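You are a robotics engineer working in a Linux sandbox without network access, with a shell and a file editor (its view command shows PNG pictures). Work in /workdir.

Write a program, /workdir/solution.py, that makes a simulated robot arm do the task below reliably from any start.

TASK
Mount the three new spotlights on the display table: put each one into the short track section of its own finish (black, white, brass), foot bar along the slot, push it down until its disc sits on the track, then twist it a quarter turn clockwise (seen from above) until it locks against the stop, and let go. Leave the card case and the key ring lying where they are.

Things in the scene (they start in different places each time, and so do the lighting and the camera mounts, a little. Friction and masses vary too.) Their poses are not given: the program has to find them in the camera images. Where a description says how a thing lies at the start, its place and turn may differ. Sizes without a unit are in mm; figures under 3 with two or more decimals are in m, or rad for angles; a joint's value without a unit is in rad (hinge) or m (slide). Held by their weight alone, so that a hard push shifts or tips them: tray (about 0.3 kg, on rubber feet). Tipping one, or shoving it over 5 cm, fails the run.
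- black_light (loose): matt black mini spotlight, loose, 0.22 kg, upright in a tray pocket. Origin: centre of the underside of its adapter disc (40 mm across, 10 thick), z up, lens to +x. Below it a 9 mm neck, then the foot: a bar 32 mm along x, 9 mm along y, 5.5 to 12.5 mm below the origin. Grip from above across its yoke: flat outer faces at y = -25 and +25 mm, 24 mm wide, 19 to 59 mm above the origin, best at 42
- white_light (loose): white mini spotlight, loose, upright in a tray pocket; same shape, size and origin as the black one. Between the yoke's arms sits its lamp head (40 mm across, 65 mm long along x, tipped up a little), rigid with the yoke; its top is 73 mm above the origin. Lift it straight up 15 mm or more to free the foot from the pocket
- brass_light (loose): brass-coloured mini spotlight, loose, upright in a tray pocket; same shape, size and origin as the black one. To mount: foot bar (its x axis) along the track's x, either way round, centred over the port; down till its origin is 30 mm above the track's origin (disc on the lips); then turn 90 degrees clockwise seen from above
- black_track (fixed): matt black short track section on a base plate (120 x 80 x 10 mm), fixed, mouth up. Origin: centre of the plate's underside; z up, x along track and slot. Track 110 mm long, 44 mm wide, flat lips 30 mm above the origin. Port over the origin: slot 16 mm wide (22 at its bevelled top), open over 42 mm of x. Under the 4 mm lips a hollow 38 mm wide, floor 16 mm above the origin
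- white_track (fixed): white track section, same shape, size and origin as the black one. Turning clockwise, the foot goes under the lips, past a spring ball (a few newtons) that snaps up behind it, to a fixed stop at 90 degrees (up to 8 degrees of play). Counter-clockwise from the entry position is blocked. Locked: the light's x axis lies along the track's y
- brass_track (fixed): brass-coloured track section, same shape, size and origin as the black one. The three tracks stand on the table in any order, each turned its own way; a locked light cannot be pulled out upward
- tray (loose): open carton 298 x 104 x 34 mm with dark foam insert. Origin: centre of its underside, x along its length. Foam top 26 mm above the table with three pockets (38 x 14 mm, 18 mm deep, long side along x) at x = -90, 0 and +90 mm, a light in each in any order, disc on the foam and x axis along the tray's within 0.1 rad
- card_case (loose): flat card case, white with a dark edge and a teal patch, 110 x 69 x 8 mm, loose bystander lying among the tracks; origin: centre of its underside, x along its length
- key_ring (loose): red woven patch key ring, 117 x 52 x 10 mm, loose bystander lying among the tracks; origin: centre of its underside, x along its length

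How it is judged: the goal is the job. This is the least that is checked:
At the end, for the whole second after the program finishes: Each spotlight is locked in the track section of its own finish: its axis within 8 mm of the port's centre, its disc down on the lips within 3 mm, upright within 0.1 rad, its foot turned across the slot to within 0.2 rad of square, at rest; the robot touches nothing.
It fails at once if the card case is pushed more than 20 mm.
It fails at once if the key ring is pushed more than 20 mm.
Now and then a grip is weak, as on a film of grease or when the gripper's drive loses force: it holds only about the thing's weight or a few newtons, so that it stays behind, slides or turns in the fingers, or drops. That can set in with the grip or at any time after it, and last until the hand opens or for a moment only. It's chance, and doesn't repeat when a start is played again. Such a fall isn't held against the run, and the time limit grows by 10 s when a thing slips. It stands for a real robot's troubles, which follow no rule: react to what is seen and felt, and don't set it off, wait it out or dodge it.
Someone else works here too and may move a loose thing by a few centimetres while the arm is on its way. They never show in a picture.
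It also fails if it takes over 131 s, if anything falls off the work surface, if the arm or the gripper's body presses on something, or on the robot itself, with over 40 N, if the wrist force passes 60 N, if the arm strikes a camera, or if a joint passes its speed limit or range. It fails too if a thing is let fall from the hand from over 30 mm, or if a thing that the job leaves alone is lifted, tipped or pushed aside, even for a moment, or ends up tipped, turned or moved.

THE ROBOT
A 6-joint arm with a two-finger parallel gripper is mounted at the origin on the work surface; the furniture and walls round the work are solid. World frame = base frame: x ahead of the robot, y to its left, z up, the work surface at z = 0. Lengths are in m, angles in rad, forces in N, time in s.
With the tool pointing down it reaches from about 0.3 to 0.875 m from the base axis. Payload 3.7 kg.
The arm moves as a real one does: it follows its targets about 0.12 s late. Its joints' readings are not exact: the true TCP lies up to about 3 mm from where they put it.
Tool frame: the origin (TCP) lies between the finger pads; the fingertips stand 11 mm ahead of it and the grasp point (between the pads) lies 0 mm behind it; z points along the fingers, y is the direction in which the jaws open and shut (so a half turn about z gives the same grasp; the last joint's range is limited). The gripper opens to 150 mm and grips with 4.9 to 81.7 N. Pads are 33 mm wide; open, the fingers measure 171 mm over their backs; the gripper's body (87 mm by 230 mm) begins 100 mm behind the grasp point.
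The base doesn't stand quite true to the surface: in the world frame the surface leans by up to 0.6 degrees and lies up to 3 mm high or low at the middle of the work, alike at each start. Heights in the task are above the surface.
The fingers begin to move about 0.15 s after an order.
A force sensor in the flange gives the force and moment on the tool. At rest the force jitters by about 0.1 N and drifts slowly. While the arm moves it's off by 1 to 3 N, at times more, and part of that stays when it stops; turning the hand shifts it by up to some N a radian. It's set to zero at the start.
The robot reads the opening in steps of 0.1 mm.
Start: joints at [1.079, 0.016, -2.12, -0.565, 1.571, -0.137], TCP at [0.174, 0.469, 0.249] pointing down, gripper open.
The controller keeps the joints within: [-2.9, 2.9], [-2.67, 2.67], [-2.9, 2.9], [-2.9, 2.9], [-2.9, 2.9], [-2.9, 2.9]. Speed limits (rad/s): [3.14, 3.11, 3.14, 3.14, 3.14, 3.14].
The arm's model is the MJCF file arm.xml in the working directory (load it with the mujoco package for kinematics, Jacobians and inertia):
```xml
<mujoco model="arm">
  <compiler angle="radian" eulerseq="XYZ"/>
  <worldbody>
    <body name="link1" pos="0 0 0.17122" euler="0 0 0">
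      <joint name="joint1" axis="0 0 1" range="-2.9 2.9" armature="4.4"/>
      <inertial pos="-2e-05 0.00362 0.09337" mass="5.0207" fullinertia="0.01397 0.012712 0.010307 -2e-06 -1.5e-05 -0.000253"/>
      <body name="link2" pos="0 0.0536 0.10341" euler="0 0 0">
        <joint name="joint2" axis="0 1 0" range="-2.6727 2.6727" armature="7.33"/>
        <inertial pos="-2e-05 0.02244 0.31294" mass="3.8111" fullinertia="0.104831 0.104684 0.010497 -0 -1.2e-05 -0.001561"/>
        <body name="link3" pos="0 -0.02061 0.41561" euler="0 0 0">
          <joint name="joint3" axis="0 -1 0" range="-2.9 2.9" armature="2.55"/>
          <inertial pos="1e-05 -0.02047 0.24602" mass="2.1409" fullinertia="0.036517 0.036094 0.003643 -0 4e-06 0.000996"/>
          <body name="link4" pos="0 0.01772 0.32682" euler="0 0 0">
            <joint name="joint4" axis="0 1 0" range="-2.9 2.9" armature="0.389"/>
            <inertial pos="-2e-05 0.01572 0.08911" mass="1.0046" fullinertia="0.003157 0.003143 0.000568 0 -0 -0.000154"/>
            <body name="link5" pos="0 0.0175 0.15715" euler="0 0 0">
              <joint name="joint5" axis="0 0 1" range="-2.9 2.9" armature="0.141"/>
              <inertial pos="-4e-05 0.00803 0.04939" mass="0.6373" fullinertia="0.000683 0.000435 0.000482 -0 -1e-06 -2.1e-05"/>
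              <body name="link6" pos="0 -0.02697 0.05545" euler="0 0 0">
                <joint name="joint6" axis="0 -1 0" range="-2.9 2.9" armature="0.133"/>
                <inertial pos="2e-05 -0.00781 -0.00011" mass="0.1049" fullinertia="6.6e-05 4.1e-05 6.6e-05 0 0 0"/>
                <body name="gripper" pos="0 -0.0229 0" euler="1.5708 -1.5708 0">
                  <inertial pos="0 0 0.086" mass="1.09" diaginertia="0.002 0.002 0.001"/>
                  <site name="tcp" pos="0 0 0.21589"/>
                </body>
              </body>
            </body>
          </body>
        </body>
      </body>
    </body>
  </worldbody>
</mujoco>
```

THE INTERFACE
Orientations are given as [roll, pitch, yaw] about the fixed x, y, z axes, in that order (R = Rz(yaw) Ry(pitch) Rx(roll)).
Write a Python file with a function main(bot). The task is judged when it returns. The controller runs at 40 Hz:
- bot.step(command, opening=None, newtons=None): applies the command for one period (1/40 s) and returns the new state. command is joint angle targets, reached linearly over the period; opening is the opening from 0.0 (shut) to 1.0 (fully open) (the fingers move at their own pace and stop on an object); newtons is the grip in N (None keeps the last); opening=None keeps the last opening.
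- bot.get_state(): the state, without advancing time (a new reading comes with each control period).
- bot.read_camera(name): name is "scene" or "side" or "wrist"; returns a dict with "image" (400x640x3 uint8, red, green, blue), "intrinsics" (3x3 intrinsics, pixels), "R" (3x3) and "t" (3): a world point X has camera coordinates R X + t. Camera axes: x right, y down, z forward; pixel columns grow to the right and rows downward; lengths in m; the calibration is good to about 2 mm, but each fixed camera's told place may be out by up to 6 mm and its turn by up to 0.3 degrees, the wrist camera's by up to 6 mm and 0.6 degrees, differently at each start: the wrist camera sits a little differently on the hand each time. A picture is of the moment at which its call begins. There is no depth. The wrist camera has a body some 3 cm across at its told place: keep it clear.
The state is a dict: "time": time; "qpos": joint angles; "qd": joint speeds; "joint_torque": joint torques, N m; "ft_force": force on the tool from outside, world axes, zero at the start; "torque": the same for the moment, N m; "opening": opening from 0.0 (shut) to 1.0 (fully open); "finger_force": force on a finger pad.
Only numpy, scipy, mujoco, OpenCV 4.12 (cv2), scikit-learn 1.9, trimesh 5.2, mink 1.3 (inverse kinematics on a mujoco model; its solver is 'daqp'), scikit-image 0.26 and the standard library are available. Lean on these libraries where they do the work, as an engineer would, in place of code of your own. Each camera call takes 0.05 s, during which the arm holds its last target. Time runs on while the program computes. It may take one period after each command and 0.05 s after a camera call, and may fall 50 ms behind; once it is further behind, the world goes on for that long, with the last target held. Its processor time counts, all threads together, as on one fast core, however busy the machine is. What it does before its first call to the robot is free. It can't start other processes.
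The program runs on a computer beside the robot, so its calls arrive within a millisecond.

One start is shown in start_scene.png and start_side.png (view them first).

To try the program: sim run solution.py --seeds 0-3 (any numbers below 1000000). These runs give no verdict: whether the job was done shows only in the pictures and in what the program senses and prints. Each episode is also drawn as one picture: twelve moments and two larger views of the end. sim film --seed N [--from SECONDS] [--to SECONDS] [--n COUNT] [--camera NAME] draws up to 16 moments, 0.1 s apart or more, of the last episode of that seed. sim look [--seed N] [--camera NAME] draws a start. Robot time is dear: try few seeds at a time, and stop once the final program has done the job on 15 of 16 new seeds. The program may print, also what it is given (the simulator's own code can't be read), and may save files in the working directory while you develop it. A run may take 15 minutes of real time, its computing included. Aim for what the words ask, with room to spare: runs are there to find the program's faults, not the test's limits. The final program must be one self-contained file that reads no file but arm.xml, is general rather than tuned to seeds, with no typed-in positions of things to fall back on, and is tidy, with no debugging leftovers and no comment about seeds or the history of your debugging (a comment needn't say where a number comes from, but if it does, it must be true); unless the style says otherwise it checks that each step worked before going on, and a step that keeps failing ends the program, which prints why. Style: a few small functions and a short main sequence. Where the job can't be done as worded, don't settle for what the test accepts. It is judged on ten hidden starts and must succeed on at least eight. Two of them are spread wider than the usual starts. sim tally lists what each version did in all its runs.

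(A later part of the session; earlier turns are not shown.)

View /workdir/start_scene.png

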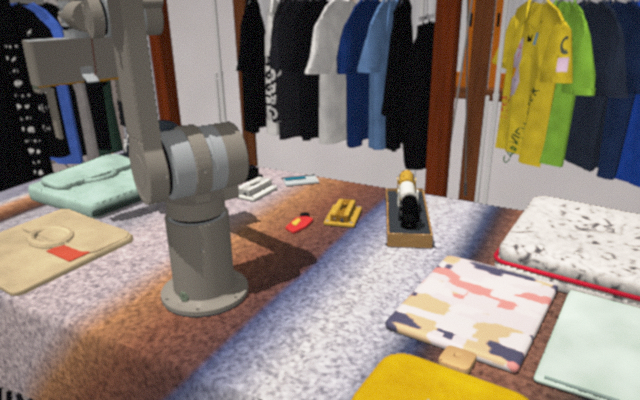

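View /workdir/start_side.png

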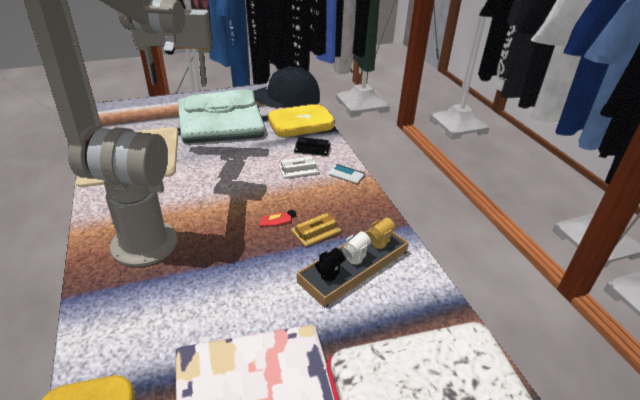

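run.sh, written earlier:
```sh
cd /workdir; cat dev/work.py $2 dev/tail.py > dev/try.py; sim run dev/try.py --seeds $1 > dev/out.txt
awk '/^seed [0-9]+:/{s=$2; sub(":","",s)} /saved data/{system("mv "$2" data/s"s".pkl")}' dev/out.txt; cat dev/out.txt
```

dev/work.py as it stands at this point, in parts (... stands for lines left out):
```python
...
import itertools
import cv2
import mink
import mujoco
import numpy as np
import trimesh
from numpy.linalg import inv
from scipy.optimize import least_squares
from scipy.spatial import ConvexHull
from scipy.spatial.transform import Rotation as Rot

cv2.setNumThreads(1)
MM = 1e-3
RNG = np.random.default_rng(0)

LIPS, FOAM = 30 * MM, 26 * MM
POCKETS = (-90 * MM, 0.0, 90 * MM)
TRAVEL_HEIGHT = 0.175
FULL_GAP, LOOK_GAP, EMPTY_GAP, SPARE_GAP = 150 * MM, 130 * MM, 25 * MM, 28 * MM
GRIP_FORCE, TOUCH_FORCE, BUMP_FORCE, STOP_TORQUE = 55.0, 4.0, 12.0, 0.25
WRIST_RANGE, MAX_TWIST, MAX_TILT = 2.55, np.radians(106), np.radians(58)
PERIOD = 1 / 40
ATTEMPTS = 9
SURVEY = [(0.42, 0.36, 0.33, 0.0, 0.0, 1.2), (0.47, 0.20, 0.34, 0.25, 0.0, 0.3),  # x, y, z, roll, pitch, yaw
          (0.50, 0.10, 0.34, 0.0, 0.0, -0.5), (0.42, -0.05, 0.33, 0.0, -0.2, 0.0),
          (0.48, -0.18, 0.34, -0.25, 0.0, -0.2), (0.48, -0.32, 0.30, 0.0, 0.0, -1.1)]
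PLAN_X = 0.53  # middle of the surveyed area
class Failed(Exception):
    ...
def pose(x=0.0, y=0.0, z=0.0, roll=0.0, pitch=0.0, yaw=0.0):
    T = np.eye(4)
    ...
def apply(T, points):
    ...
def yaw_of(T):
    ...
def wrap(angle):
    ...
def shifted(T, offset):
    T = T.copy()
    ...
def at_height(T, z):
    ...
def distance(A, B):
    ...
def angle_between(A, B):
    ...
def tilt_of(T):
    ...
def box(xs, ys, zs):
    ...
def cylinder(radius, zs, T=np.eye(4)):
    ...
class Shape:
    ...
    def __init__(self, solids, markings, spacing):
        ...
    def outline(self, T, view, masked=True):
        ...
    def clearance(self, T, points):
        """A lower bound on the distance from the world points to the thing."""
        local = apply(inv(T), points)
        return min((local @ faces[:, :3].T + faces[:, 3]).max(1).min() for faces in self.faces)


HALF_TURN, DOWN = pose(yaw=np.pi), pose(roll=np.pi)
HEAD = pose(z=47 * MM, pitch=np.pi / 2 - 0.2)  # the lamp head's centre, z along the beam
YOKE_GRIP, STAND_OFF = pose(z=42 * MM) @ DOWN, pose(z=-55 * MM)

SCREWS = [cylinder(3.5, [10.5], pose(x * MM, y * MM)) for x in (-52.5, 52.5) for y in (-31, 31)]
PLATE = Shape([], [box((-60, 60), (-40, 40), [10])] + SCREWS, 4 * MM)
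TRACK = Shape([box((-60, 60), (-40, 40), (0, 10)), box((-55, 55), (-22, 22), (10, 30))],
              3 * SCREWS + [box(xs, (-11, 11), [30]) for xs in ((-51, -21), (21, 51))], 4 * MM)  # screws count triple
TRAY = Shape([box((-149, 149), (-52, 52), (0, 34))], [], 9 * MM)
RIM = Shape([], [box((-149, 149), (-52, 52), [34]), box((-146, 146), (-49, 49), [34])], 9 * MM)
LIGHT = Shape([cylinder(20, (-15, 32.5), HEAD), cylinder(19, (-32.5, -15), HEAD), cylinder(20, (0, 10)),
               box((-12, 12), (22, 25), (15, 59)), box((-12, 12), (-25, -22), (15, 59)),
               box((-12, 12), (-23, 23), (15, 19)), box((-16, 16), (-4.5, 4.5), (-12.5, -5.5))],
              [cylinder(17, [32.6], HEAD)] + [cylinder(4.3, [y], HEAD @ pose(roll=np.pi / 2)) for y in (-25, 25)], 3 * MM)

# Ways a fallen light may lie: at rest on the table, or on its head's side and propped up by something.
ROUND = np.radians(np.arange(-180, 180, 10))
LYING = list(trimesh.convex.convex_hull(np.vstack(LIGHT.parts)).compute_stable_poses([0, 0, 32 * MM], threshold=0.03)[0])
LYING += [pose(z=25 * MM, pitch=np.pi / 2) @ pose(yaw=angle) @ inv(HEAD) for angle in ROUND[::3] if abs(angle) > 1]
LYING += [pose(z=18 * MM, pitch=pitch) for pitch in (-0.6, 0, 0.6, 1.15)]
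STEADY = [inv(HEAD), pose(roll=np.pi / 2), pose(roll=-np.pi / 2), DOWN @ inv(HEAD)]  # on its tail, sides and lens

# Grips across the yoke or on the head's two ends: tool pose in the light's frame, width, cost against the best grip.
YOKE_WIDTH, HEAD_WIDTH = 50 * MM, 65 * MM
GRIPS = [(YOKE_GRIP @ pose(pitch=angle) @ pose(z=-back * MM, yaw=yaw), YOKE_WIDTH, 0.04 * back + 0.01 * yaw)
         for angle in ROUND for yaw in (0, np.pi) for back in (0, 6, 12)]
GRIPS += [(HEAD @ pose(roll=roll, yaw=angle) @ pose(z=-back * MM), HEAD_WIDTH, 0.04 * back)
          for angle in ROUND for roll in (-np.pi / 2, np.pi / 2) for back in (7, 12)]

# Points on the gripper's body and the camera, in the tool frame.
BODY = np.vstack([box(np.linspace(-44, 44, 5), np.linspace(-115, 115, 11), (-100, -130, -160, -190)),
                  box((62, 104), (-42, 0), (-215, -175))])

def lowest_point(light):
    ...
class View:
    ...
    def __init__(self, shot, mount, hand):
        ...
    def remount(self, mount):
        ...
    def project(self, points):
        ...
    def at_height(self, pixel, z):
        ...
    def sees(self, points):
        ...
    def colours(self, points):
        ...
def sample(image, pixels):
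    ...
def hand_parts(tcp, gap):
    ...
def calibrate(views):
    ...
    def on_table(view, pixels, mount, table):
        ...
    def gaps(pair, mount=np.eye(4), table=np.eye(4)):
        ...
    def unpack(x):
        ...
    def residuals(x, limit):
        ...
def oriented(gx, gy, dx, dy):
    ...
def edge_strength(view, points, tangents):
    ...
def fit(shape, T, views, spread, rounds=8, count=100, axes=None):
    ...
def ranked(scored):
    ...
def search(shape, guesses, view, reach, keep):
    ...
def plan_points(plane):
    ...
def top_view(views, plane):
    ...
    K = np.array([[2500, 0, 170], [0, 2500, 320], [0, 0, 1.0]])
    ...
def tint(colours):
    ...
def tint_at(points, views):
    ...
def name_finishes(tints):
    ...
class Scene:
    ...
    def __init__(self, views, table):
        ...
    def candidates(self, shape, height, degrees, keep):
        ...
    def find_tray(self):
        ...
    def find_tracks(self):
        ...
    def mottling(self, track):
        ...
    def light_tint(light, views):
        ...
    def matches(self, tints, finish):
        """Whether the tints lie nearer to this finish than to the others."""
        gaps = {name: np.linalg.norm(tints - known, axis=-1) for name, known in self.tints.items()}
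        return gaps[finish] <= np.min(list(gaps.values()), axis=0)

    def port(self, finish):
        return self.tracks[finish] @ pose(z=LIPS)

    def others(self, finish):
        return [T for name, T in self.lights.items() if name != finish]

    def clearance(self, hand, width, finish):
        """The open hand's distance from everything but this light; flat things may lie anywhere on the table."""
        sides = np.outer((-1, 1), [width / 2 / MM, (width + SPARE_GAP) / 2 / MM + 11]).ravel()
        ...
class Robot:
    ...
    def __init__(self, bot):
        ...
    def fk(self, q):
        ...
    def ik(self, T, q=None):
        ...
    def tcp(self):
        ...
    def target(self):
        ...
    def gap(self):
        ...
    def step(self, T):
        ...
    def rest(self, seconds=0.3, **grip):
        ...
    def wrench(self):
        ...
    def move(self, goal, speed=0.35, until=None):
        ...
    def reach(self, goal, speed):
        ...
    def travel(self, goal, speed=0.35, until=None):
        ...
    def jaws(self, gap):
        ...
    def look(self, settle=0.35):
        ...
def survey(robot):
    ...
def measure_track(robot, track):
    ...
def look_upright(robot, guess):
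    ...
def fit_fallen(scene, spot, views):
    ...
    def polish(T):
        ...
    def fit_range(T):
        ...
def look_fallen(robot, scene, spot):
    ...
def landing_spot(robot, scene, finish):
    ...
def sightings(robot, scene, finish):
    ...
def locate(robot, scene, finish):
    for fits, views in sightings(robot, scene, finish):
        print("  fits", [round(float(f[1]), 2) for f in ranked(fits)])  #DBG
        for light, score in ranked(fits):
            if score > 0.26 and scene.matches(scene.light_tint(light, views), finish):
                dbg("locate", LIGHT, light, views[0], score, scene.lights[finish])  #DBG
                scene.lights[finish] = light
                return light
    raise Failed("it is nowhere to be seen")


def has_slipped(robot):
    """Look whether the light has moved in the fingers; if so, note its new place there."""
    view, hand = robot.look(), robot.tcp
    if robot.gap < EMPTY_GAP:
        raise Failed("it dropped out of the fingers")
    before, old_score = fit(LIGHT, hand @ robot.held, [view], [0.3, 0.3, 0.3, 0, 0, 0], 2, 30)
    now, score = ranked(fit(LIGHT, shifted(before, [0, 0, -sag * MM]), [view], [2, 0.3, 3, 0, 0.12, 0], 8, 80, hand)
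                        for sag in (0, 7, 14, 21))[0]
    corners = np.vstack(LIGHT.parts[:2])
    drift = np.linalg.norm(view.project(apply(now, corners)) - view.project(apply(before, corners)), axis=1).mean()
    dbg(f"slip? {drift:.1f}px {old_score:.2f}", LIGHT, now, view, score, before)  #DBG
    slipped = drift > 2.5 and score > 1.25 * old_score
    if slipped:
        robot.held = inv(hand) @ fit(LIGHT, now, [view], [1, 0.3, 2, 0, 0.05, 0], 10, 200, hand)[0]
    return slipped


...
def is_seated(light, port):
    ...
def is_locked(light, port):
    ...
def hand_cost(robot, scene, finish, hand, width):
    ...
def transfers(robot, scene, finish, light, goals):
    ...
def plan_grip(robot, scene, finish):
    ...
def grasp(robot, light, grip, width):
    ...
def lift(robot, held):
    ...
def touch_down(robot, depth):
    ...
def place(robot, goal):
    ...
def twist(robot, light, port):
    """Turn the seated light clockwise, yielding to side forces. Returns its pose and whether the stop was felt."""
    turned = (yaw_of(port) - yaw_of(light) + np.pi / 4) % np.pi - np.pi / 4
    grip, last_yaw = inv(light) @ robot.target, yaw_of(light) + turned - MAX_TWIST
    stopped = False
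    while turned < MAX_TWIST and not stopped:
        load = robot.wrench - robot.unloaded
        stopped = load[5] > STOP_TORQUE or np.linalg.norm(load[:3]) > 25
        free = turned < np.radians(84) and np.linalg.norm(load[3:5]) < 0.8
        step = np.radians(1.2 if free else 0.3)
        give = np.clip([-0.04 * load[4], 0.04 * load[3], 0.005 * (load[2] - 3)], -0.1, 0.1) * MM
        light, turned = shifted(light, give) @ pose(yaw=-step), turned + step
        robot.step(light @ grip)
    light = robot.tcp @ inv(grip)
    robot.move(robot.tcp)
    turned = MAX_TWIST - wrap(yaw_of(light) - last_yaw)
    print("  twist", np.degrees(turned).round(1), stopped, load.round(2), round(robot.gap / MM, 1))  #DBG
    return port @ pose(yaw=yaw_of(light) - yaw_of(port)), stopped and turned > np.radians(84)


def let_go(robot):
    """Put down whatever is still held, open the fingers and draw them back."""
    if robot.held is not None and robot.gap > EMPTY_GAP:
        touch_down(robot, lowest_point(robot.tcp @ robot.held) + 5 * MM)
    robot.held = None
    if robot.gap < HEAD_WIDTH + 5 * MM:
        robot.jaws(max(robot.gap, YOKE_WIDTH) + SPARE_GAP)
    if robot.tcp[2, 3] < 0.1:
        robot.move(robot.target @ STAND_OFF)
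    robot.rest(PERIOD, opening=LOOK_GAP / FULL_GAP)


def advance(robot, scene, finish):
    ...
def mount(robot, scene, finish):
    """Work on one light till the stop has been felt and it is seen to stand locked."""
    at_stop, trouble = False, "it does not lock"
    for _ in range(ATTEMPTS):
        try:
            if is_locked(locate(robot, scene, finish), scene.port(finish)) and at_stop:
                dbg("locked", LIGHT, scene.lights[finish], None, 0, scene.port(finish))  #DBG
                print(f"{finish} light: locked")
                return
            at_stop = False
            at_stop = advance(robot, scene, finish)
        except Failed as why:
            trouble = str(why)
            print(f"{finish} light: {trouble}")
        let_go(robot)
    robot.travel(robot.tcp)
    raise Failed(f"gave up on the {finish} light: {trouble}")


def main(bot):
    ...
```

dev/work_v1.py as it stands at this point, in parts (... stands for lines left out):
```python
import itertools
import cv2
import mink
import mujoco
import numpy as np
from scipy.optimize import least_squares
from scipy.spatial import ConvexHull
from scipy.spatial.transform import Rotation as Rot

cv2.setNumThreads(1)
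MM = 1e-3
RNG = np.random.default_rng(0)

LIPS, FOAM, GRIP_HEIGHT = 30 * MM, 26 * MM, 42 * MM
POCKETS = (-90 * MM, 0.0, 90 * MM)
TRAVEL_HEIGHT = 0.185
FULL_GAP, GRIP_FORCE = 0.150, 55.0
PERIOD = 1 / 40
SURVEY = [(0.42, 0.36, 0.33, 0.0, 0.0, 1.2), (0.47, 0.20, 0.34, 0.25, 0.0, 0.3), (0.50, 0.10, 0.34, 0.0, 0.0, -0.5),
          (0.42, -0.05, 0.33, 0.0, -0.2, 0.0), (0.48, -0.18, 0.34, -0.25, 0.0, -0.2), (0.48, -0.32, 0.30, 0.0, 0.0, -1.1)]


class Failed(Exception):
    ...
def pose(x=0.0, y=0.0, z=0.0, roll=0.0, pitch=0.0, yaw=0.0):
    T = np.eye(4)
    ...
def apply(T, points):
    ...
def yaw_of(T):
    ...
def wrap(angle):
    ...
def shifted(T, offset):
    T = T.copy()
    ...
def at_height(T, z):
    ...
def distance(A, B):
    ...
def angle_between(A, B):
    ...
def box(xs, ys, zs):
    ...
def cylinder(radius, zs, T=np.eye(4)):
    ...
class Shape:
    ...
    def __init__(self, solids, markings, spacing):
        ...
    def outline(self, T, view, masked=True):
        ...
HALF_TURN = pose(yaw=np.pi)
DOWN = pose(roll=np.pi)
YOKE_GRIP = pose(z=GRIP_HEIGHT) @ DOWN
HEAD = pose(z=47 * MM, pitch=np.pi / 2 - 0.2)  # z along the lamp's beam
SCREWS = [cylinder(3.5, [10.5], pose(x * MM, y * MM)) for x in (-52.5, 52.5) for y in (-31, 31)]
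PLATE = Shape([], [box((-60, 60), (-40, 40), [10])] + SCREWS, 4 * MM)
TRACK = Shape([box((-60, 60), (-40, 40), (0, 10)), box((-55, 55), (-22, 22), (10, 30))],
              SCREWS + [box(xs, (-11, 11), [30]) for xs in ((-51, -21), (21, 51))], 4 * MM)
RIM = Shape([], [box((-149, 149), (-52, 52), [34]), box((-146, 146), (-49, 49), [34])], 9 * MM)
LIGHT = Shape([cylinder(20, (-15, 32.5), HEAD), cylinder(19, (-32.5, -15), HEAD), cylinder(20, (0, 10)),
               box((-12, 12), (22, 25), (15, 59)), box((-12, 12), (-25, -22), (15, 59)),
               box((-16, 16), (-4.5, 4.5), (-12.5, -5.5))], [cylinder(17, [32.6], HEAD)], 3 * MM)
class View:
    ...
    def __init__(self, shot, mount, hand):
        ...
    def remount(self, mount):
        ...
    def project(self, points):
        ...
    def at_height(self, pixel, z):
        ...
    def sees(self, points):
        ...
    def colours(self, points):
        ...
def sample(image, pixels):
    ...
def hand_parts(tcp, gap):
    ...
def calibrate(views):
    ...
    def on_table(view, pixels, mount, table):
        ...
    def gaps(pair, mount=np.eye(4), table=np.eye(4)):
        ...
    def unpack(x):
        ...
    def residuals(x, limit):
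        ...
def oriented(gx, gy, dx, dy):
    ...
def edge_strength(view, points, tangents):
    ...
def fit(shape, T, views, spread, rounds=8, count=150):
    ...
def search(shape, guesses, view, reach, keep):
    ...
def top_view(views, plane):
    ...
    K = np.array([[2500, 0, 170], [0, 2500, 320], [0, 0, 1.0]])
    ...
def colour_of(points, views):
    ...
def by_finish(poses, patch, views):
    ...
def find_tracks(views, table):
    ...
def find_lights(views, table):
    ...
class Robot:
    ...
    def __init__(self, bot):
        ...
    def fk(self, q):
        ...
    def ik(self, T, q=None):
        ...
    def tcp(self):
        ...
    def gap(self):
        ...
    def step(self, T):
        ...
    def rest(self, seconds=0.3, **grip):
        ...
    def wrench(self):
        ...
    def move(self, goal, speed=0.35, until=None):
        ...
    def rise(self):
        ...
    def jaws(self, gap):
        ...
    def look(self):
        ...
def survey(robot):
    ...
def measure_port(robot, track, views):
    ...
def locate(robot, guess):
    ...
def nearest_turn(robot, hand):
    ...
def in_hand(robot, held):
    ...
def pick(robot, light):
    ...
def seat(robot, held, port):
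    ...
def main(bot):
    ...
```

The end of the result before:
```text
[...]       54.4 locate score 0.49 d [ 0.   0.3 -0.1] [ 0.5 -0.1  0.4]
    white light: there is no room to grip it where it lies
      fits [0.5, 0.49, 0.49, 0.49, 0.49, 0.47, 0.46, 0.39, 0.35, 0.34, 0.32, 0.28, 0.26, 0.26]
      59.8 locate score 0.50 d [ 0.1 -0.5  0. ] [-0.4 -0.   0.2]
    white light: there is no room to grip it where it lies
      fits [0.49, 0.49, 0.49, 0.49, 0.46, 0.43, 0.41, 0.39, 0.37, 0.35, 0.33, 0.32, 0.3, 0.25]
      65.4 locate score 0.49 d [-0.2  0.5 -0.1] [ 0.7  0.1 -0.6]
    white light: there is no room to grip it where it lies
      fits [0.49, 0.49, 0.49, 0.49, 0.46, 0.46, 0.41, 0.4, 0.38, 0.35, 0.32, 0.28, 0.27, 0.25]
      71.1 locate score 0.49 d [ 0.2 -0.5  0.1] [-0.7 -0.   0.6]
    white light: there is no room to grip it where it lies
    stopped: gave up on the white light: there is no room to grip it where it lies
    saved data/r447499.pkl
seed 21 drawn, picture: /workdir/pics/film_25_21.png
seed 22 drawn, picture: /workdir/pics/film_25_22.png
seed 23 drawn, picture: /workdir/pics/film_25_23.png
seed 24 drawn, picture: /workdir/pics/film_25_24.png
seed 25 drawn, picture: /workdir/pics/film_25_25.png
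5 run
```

```bash
cd /workdir; dev/py "
V,tb=load(25); sc=Scene(V[:6],tb)
P=pickle.load(open('data/s25.pkl','rb'))[0]; T=P[-1][2]; sc.lights['white']=T; print(T)
r=sorted(((sc.clearance(T@g,w,'white'),w,np.degrees(tilt_of(T@g@DOWN)),hand_cost(RB,sc,'white',T@g,w)) for g,w,e in GRIPS if tilt_of(T@g@DOWN)<MAX_TILT),reverse=True); print(np.array(r[:8]))
cv2.imwrite('m.png',np.hstack([V[-3].image,V[-2].image])[...,::-1])
log(23,53.5,56,4)"
```

View /workdir/m.png

```text
tray [ 0.528 -0.249 -0.003] -0.22 0.61
track [0.417 0.118] -0.16 0.617
track [ 0.529 -0.12 ] -0.24 0.434
track [0.489 0.324] 0.01 0.399
track [ 0.402 -0.473] -0.13 0.173
tints [[3.2300000190734863, -0.07999999821186066], [5.070000171661377, 1.399999976158142], [5.260000228881836, 0.10000000149011612]]
tints [[4.840000152587891, 1.440000057220459], [3.1600000858306885, -0.09000000357627869], [5.230000019073486, 0.10999999940395355]]
[[ 0.9098 -0.052   0.4118  0.6025]
 [ 0.4115 -0.0174 -0.9113 -0.0769]
 [ 0.0545  0.9985  0.0056  0.0263]
 [ 0.      0.      0.      1.    ]]
[[-0.003   0.065   3.1432     inf]
 [-0.003   0.065   3.1432     inf]
 [-0.0037  0.065  10.7686     inf]
 [-0.0037  0.065  10.7686     inf]
 [-0.0039  0.065  49.7629     inf]
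 [-0.0039  0.065  49.7629     inf]
 [-0.0043  0.065  20.5389     inf]
 [-0.0043  0.065  20.5389     inf]]
53.53 [624.4 347.8  69.5] cz 69.1 yaw 146.7/146.7 [-4.2  2.5 -0.3] [-0.03  0.   -0.18] 78.1 0.0
53.63 [624.6 347.8  69. ] cz 69.1 yaw 146.7/146.7 [-4.1  2.6  0. ] [-0.02  0.   -0.18] 78.1 0.0
53.73 [624.7 347.9  69.1] cz 69.1 yaw 146.7/146.7 [-4.3  3.2  0. ] [-0.03  0.   -0.18] 78.1 0.0
53.88 [624.7 347.9  69.1] cz 69.1 yaw 146.7/146.7 [-4.4  3.1  0.1] [-0.03  0.01 -0.18] 78.1 0.0
53.98 [624.7 347.9  69.1] cz 69.1 yaw 146.7/146.7 [-4.4  3.1 -0.1] [-0.03  0.   -0.18] 78.1 0.0
54.08 [624.7 347.9  69.1] cz 69.1 yaw 146.7/146.7 [-4.3  3.2  0.2] [-0.04  0.01 -0.18] 67.0 0.0
54.18 [624.7 348.   69.1] cz 69.1 yaw 146.7/146.7 [-2.1  4.1 -1.1] [ 0.58 -0.46 -0.22] 50.1 2.4
54.28 [624.7 347.9  69.1] cz 69.1 yaw 146.7/146.7 [-4.4  3.1  0.1] [-0.1   0.01 -0.18] 49.8 55.0
54.38 [624.7 347.9  69.1] cz 69.1 yaw 146.7/146.7 [-4.4  3.1  0.2] [-0.11  0.01 -0.18] 49.8 55.0
54.53 [624.7 347.9  69.1] cz 69.1 yaw 146.7/146.7 [-4.3  2.7  0.3] [-0.11  0.   -0.19] 49.8 55.0
54.63 [625.  348.   69.2] cz 69.1 yaw 146.7/144.3 [-4.7  2.6 -0.9] [-0.09  0.08 -0.18] 49.8 55.0
54.73 [625.6 348.3  69.2] cz 69.0 yaw 144.1/139.5 [-3.8  2.8 -1.1] [-0.08 -0.   -0.17] 49.8 55.0
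54.83 [625.9 348.4  69.2] cz 68.9 yaw 139.8/134.7 [-3.5  2.3 -1.4] [-0.04  0.03 -0.17] 49.8 55.0
54.93 [626.1 348.5  69.2] cz 68.8 yaw 135.1/129.9 [-4.4  2.8 -0.1] [ 0.01  0.09 -0.16] 49.8 55.0
55.03 [626.3 348.6  69.2] cz 68.8 yaw 130.3/125.1 [-3.9  3.5  0.3] [ 0.04  0.09 -0.13] 49.8 55.0
55.13 [626.6 348.7  69.2] cz 68.7 yaw 125.5/120.3 [-3.   3.4 -0.7] [ 0.1  -0.1  -0.13] 49.8 55.0
55.23 [627.  348.9  69.3] cz 68.6 yaw 120.7/115.5 [-1.   3.3 -0.3] [ 0.17 -0.47 -0.1 ] 49.8 55.0
55.33 [627.5 349.1  69.6] cz 68.6 yaw 115.9/110.7 [-0.7  3.6 -0.8] [ 0.15 -0.55 -0.08] 49.8 55.0
55.43 [627.9 349.3  69.7] cz 68.5 yaw 111.1/105.9 [0.1 3.5 0.1] [ 0.09 -0.51 -0.07] 49.8 55.0
55.53 [628.1 349.4  69.6] cz 68.4 yaw 106.3/101.1 [-0.   2.8 -0.1] [ 0.02 -0.36 -0.06] 49.8 55.0
55.63 [628.2 349.4  69.5] cz 68.4 yaw 101.5/96.3 [-0.3  2.3  0.1] [-0.04 -0.22 -0.06] 49.8 55.0
55.73 [628.3 349.5  69.3] cz 68.3 yaw 96.7/91.5 [-0.3  2.1  1.1] [-0.05 -0.11 -0.05] 49.8 55.0
55.83 [628.5 349.6  69.2] cz 68.3 yaw 91.9/86.7 [-0.6  1.   1. ] [-0.02 -0.09 -0.04] 49.8 55.0
55.93 [628.7 349.6  69.2] cz 68.2 yaw 87.1/81.9 [-1.7 -0.5  2.4] [-0.32  0.4   0.01] 49.8 55.0
```

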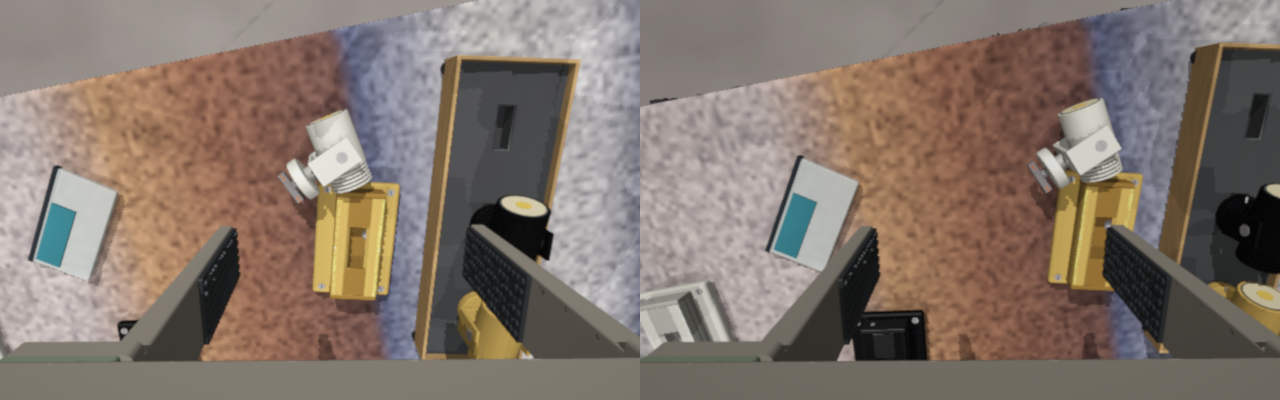

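```bash
cd /workdir; python - <<'E'
exec(open('dev/ed.py').read())
rep("for back in (7, 12)]","for back in (7, 12, 20)]")
rep("TRAVEL_HEIGHT = 0.175","TRAVEL_HEIGHT = 0.185")
rep("for sag in (0, 7, 14, 21))","for sag in (-7, 0, 7, 14, 21))")
rep('''    stopped = False
    while turned''','''    stopped, drag = False, 0.0
    while turned''')
rep("stopped = load[5] > STOP_TORQUE","stopped = load[5] - drag > STOP_TORQUE")
rep('''        give = np.clip(''','''        drag += np.clip(load[5] - drag, -0.2 * step, 0.2 * step)  # follows friction and sensor drift, not the stop
        give = np.clip(''')
rep("stopped and turned > np.radians(84)","stopped and turned > np.radians(88)")
rep('''    robot.rest(PERIOD, opening=LOOK_GAP''','''    robot.travel(robot.target)
    robot.rest(PERIOD, opening=LOOK_GAP''')
rep("    robot.travel(robot.tcp)\n","")
rep('''    def others(self''','''    def saw(self, finish, light):
        """Note a light's pose. If it has moved but still stands in the tray, the tray and its load moved with it."""
        packed = [name for name, T in self.lights.items() if tilt_of(T) < 0.03 and TRAY.clearance(self.tray, [T[:3, 3]]) < 0]
        if finish in packed and tilt_of(light) < 0.03:
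            offset = [*(light - self.lights[finish])[:2, 3], 0]
            self.tray = shifted(self.tray, offset)
            self.lights.update({name: shifted(self.lights[name], offset) for name in packed})
        self.lights[finish] = light

    def others(self''')
rep("                scene.lights[finish] = light\n","                scene.saw(finish, light)\n")
save()
E
cat > dev/inj_slide.py <<'E'

_step=Robot.step; _done=[]; _n=[0]
def _s(s,T):
    _step(s,T)
    if not _done and s.held is not None and T[2,3]>TRAVEL_HEIGHT-.002:
        _n[0]+=1
        if _n[0]>15:
            _done.append(1); print('INJECT slide',s.state['time'])
            s.bot.step(s.q,opening=.338); s.bot.step(s.q); s.bot.step(s.q,opening=0)
Robot.step=_s
_tw=twist; _k=[0]
def twist(robot,l,p):
    _k[0]+=1
    if _k[0]==2:
        print('INJECT weak twist'); robot.rest(.2,newtons=4.9,opening=.385)
    return _tw(robot,l,p)
E
F='tints\|track \|tray \|port score\|near \|fits'
bash dev/run.sh 25-27 dev/inj_drop.py | grep -v "$F\|slip?";  bash dev/run.sh 28-30 dev/inj_slide.py | grep -v "$F\|slip? [01]\."
```

```text
seed 25: ran (125.59 s, 10.67 s of it while the program computed)
  peaks (forces smoothed over 0.04 s; joint_speed as a share of its limit): {'wrist_N': 10.22, 'joint_speed': 0.57}
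  printed:
      16.3 locate score 0.56 d [ 23.1 -38.2  -0. ] [ 0.  -0.  -8.7]
      plan 0.05 [0. 0. 0. 0.]
    INJECT drop 21.2083
    white light: it dropped out of the fingers
    landing 0.8120393184385595 [ 0.62783904 -0.11605867  0.02745395]
      32.5 locate score 0.50 d [  -0.9   86.  -116.9] [88.1 26.4 30.8]
      plan 0.065 [90.  3.  0. 90.]
    white light: it dropped out of the fingers
      45.1 locate score 0.50 d [ 8.4 -0.1  1.6] [-0.4 -5.3 -0.2]
      plan 0.065 [90.  3.  0. 90.]
      place True 3.8 True
      63.7 locate score 0.40 d [-4.1  1.4 -0.3] [-2.1 -0.  -2. ]
      plan 0.065 [88. 37. 51.  0.]
      place True 3.1 True
      77.8 locate score 0.38 d [ 0.9 -1.8  0. ] [-0.  -0.   0.2]
      twist 97.5 True [0.09 0.17 5.97 0.06 0.23 0.29] 49.8
      88.9 locate score 0.41 d [-0.4 -0.5 -0. ] [-0.  -0.   0.4]
      88.9 locked score 0.00 d [ 0.4 -0.5 -0. ] [ 0.  -0.  82.9]
    white light: locked
      91.1 locate score 0.61 d [0.4 0.2 0. ] [ 0.  -0.  -8.9]
      plan 0.05 [0. 0. 0. 0.]
      place True -1.2 True
      twist 96.5 True [ 5.59 -0.52 -1.73 -0.12 -1.43  0.29] 49.8
     106.7 locate score 0.55 d [ 0.7 -0.1 -0. ] [-0.  -0.  -0.2]
     106.7 locked score 0.00 d [-0.2 -0.7 -0. ] [ -0.    0.  -96.7]
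    black light: locked
     109.5 locate score 0.55 d [ 0.1  0.1 -0. ] [  0.   -0.  -10.5]
      plan 0.05 [0. 0. 0. 0.]
      place True 0.3 True
      twist 96.8 True [ 5.48 -1.36 -2.16 -0.56 -1.33  0.35] 49.8
     124.2 locate score 0.35 d [-0.1 -0.  -0. ] [-0.  -0.  -0.1]
     124.2 locked score 0.00 d [-0.   0.1 -0. ] [ -0.    0.  -96.9]
    brass light: locked
    all three lights are mounted
    saved data/r447499.pkl
seed 26: ran (95.57 s, 5.9 s of it while the program computed)
  peaks (forces smoothed over 0.04 s; joint_speed as a share of its limit): {'wrist_N': 9.71, 'joint_speed': 0.6}
  printed:
      16.0 locate score 0.67 d [-8.7 44.   0. ] [ -0.   -0.  -13.2]
      plan 0.05 [0. 0. 0. 0.]
    INJECT drop 21.575
    black light: it dropped out of the fingers
    landing 0.5794398894639298 [0.57784682 0.11993103 0.02742506]
      33.0 locate score 0.55 d [  -2.7   74.5 -119.3] [-55.7  87.3 -88.7]
      plan 0.065 [89. 40. 51.  0.]
      place True 2.4 True
      48.8 locate score 0.60 d [-1.   1.4  0. ] [-0. -0. -0.]
      twist 97.1 True [ 6.19  2.33 -0.54  0.67 -1.92  0.32] 49.8
      57.2 locate score 0.64 d [0.  0.3 0. ] [-0.  -0.   2.7]
      57.2 locked score 0.00 d [ 0.3 -0.1  0. ] [ -0.    0.  -94.5]
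    black light: locked
      60.1 locate score 0.48 d [ 0.  -0.8  0. ] [ -0.   -0.  -12.1]
      plan 0.05 [0. 0. 0. 0.]
      place True 0.0 True
      twist 97.1 True [ 3.44 -1.87 -2.01 -0.64 -0.89  0.31] 49.8
      75.9 locate score 0.36 d [ 0.1  0.6 -0. ] [-0.  -0.   2.7]
      75.9 locked score 0.00 d [ 0.6 -0.2 -0. ] [ -0.   -0.  -94.4]
    white light: locked
      79.2 locate score 0.49 d [0.5 0.6 0. ] [ -0.   -0.  -12.9]
      plan 0.05 [0. 0. 0. 0.]
      place True 0.7 True
      twist 97.1 True [ 4.53 -1.67 -2.08 -0.56 -1.31  0.39] 49.8
      94.2 locate score 0.35 d [ 0.  -0.1  0. ] [-0.   0.   2.3]
      94.2 locked score 0.00 d [-0.1 -0.   0. ] [  0.    0.  -94.8]
    brass light: locked
    all three lights are mounted
    saved data/r120896.pkl
seed 27: stopped at 131.01 s: out of time (131.01 s, 12.2 s of it while the program computed)
  peaks (forces smoothed over 0.04 s; joint_speed as a share of its limit): {'wrist_N': 10.34, 'joint_speed': 0.58}
  printed:
      16.1 locate score 0.49 d [-39.3 -26.7   0.3] [  0.    0.  -13.6]
      plan 0.05 [0. 0. 0. 0.]
    INJECT drop 21.55
    white light: it dropped out of the fingers
    landing 0.7762919949937982 [ 0.61385016 -0.03207139  0.02740449]
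      33.0 locate score 0.52 d [ 41.3 -62.9 -78. ] [-165.7  -11.2  -17. ]
      plan 0.065 [162.  28.  50.  90.]
      place True 4.2 True
    landing 0.5806044040670606 [0.51184675 0.36992747 0.02787539]
      62.5 locate score 0.30 d [-1.6 -1.1 -0.1] [-7.4  2.1 -3.4]
      plan 0.065 [97. 48. 51.  0.]
    white light: it is no longer where it was seen
      71.5 locate score 0.31 d [ 0.   0.2 -0.1] [ 7.1 -0.6  1.6]
      plan 0.065 [90. 41. 51.  0.]
      place True 1.8 True
      87.6 locate score 0.38 d [ 0.2 -0.1  0. ] [-0.   0.   2.2]
      twist 96.7 True [-1.83  3.08  3.32  0.36 -0.31  0.31] 49.8
      96.1 locate score 0.38 d [-0.7 -0.4  0. ] [-0.   0.   1.9]
      96.1 locked score 0.00 d [-0.3  0.7  0. ] [ -0.    0.  -94.8]
    white light: locked
      98.5 locate score 0.52 d [ 1.2  0.6 -0. ] [ -0.    0.  -12.5]
      plan 0.05 [0. 0. 0. 0.]
      place True -1.0 True
      twist 96.8 True [-2.38  1.99 -0.18  0.14 -0.13  0.28] 49.8
     114.3 locate score 0.44 d [0.8 0.6 0. ] [ 0.  -0.   1.3]
     114.3 locked score 0.00 d [ 0.5 -0.9  0. ] [ -0.   -0.  -95.5]
    brass light: locked
     116.4 locate score 0.59 d [0.2 0.1 0. ] [  0.    0.  -13.4]
      plan 0.05 [0. 0. 0. 0.]
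      place True 0.8 True
      twist 97.1 True [ 4.31  2.64 -2.87  0.15 -1.91  0.26] 49.8
    saved data/r408328.pkl
seed 25 drawn, picture: /workdir/pics/film_28_25.png
seed 26 drawn, picture: /workdir/pics/film_28_26.png
seed 27 drawn, picture: /workdir/pics/film_28_27.png
3 run
seed 28: ran (82.99 s, 3.57 s of it while the program computed)
  peaks (forces smoothed over 0.04 s; joint_speed as a share of its limit): {'wrist_N': 11.34, 'joint_speed': 0.58}
  printed:
      16.2 locate score 0.54 d [0.3 0.6 0. ] [ 0.  -0.  -1.1]
      plan 0.05 [0. 0. 0. 0.]
    INJECT slide 21.1167
      24.0 slip? 5.6px 0.36 score 0.54 d [-1.3  0.2 -9.7] [-0.   0.3 -0. ]
      place True 1.1 False
      29.6 locate score 0.42 d [ 1.  -0.3  0. ] [0.  0.  0.2]
      twist 97.2 True [ 5.28  5.12 -4.38  1.03 -1.96  0.35] 49.8
      38.1 locate score 0.41 d [ 0.2  0.  -0. ] [-0.  -0.   1.4]
      38.1 locked score 0.00 d [ 0.  -0.2 -0. ] [ -0.   -0.  -95.8]
    brass light: locked
      40.8 locate score 0.56 d [ 0.1 -0.  -0. ] [ 0. -0.  1.]
      plan 0.05 [0. 0. 0. 0.]
      place True -0.0 True
    INJECT weak twist
      twist 105.0 False [ 0.8   1.8   1.91  0.09 -0.28  0.  ] 57.8
      57.1 locate score 0.38 d [2.  1.1 0. ] [-0.  -0.  29.9]
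      twist 97.5 True [ 1.71  0.54  1.38  0.06 -0.64  0.31] 50.0
      64.4 locate score 0.38 d [-0.5  0.3 -0. ] [0.  0.  3.1]
      64.4 locked score 0.00 d [ 0.4  0.4 -0. ] [  0.    0.  -94.4]
    white light: locked
      66.4 locate score 0.66 d [-0.6  0.3  0. ] [ 0.  -0.   3.3]
      plan 0.05 [0. 0. 0. 0.]
      place True 0.4 True
      twist 96.8 True [ 2.13 -0.6  -1.67 -0.29 -0.73  0.32] 49.8
      81.6 locate score 0.57 d [ 0.3 -0.1 -0. ] [ 0.  -0.   1.6]
      81.6 locked score 0.00 d [-0.1 -0.3 -0. ] [  0.   -0.  -95.2]
    black light: locked
    all three lights are mounted
    saved data/r480054.pkl
seed 29: ran (74.11 s, 4.48 s of it while the program computed)
  peaks (forces smoothed over 0.04 s; joint_speed as a share of its limit): {'wrist_N': 6.89, 'joint_speed': 0.57}
  printed:
      16.3 locate score 0.55 d [ 0.1 -0.8  0. ] [0.  0.  1.8]
      plan 0.05 [0. 0. 0. 0.]
    INJECT slide 21.225
      place True 3.0 True
      twist 96.8 True [-0.85 -3.48 -2.4   0.47 -1.07  0.21] 49.8
      32.2 locate score 0.32 d [73.4 52.5 -0.2] [  -0.     0.  -156.7]
      plan 0.05 [0. 0. 0. 0.]
    white light: poor grip: 0 mm wide, 0 N
      40.9 locate score 0.44 d [ 8.  45.2  0.2] [  -0.     0.  -175.7]
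      plan 0.05 [0. 0. 0. 0.]
    white light: it is no longer where it was seen
      45.7 locate score 0.31 d [-76.  33.  -0.] [  0.   0. 156.]
    white light: it is no longer where it was seen
      50.9 locate score 0.35 d [-87.4  -7.9  -0. ] [-0.   0.  23.9]
      plan 0.05 [0. 0. 0. 0.]
    white light: it is no longer where it was seen
      53.8 locate score 0.40 d [ 5.4 13.   0.1] [  0.    0.  176.9]
      plan 0.05 [0. 0. 0. 0.]
    white light: it is no longer where it was seen
      58.7 locate score 0.34 d [32.4 -3.2 -0. ] [-0.  -0.  92.3]
      plan 0.05 [0. 0. 0. 0.]
    white light: it is no longer where it was seen
      62.4 locate score 0.35 d [ 7.9  7.4 -0. ] [   0.    -0.  -174.2]
      plan 0.05 [0. 0. 0. 0.]
    white light: it is no longer where it was seen
      67.2 locate score 0.29 d [19.  13.   0.1] [  0.    0.  -91.4]
      plan 0.05 [0. 0. 0. 0.]
    white light: it is no longer where it was seen
    stopped: gave up on the white light: it is no longer where it was seen
    saved data/r824306.pkl
seed 30: ran (102.25 s, 4.38 s of it while the program computed)
  peaks (forces smoothed over 0.04 s; joint_speed as a share of its limit): {'wrist_N': 10.08, 'joint_speed': 0.57}
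  printed:
      17.9 locate score 0.57 d [0.5 0.4 0. ] [0.  0.  2.6]
      plan 0.05 [0. 0. 0. 0.]
    INJECT slide 22.85
      place True 3.2 True
      twist 97.1 True [-2.96  4.93  3.76  0.84  1.02  0.38] 49.8
      33.8 locate score 0.46 d [0.7 1.1 0. ] [0. 0. 1.]
      33.8 locked score 0.00 d [ 1.  -0.8  0. ] [  0.   -0.  -96.1]
    brass light: locked
      36.1 locate score 0.63 d [-0.  -0.5  0. ] [ 0.   0.  -2.8]
      plan 0.05 [0. 0. 0. 0.]
      39.9 slip? 5.3px 0.38 score 0.65 d [-1.4 -1.  -9.3] [-0.   0.4 -0. ]
    black light: it slid in the fingers on lifting
      43.7 locate score 0.61 d [ 0.  -0.4 -0. ] [-0.  -0.   0.5]
      plan 0.05 [0. 0. 0. 0.]
      place True 0.7 True
      56.1 locate score 0.52 d [ 0.8  0.5 -0. ] [-0.  -0.   0.6]
    INJECT weak twist
      twist 104.9 False [ 0.37  2.99  0.92  0.05  0.04 -0.03] 57.8
      70.5 locate score 0.51 d [-0.1  1.9 -0. ] [-0.  -0.  31.1]
      twist 96.8 True [-2.41  3.11  2.27  0.84  0.86  0.32] 49.8
      82.8 locate score 0.52 d [ 0.9 -2.   0. ] [-0.  -0.   3.6]
      82.8 locked score 0.00 d [2.1 0.6 0. ] [ 0.  -0.  86.9]
    black light: locked
      86.2 locate score 0.54 d [0.  0.7 0. ] [-0.   0.   2.8]
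      plan 0.05 [0. 0. 0. 0.]
      place True 0.9 True
      twist 95.6 True [ 4.15 -2.93 -1.94 -0.26 -1.35  0.42] 50.0
     100.8 locate score 0.36 d [ 0.5  1.2 -0. ] [0.  0.  0.4]
     100.8 locked score 0.00 d [ 1.1 -0.6 -0. ] [  0.   -0.  -95.2]
    white light: locked
    all three lights are mounted
    saved data/r104754.pkl
seed 28 drawn, picture: /workdir/pics/film_31_28.png
seed 29 drawn, picture: /workdir/pics/film_31_29.png
seed 30 drawn, picture: /workdir/pics/film_31_30.png
3 run
```

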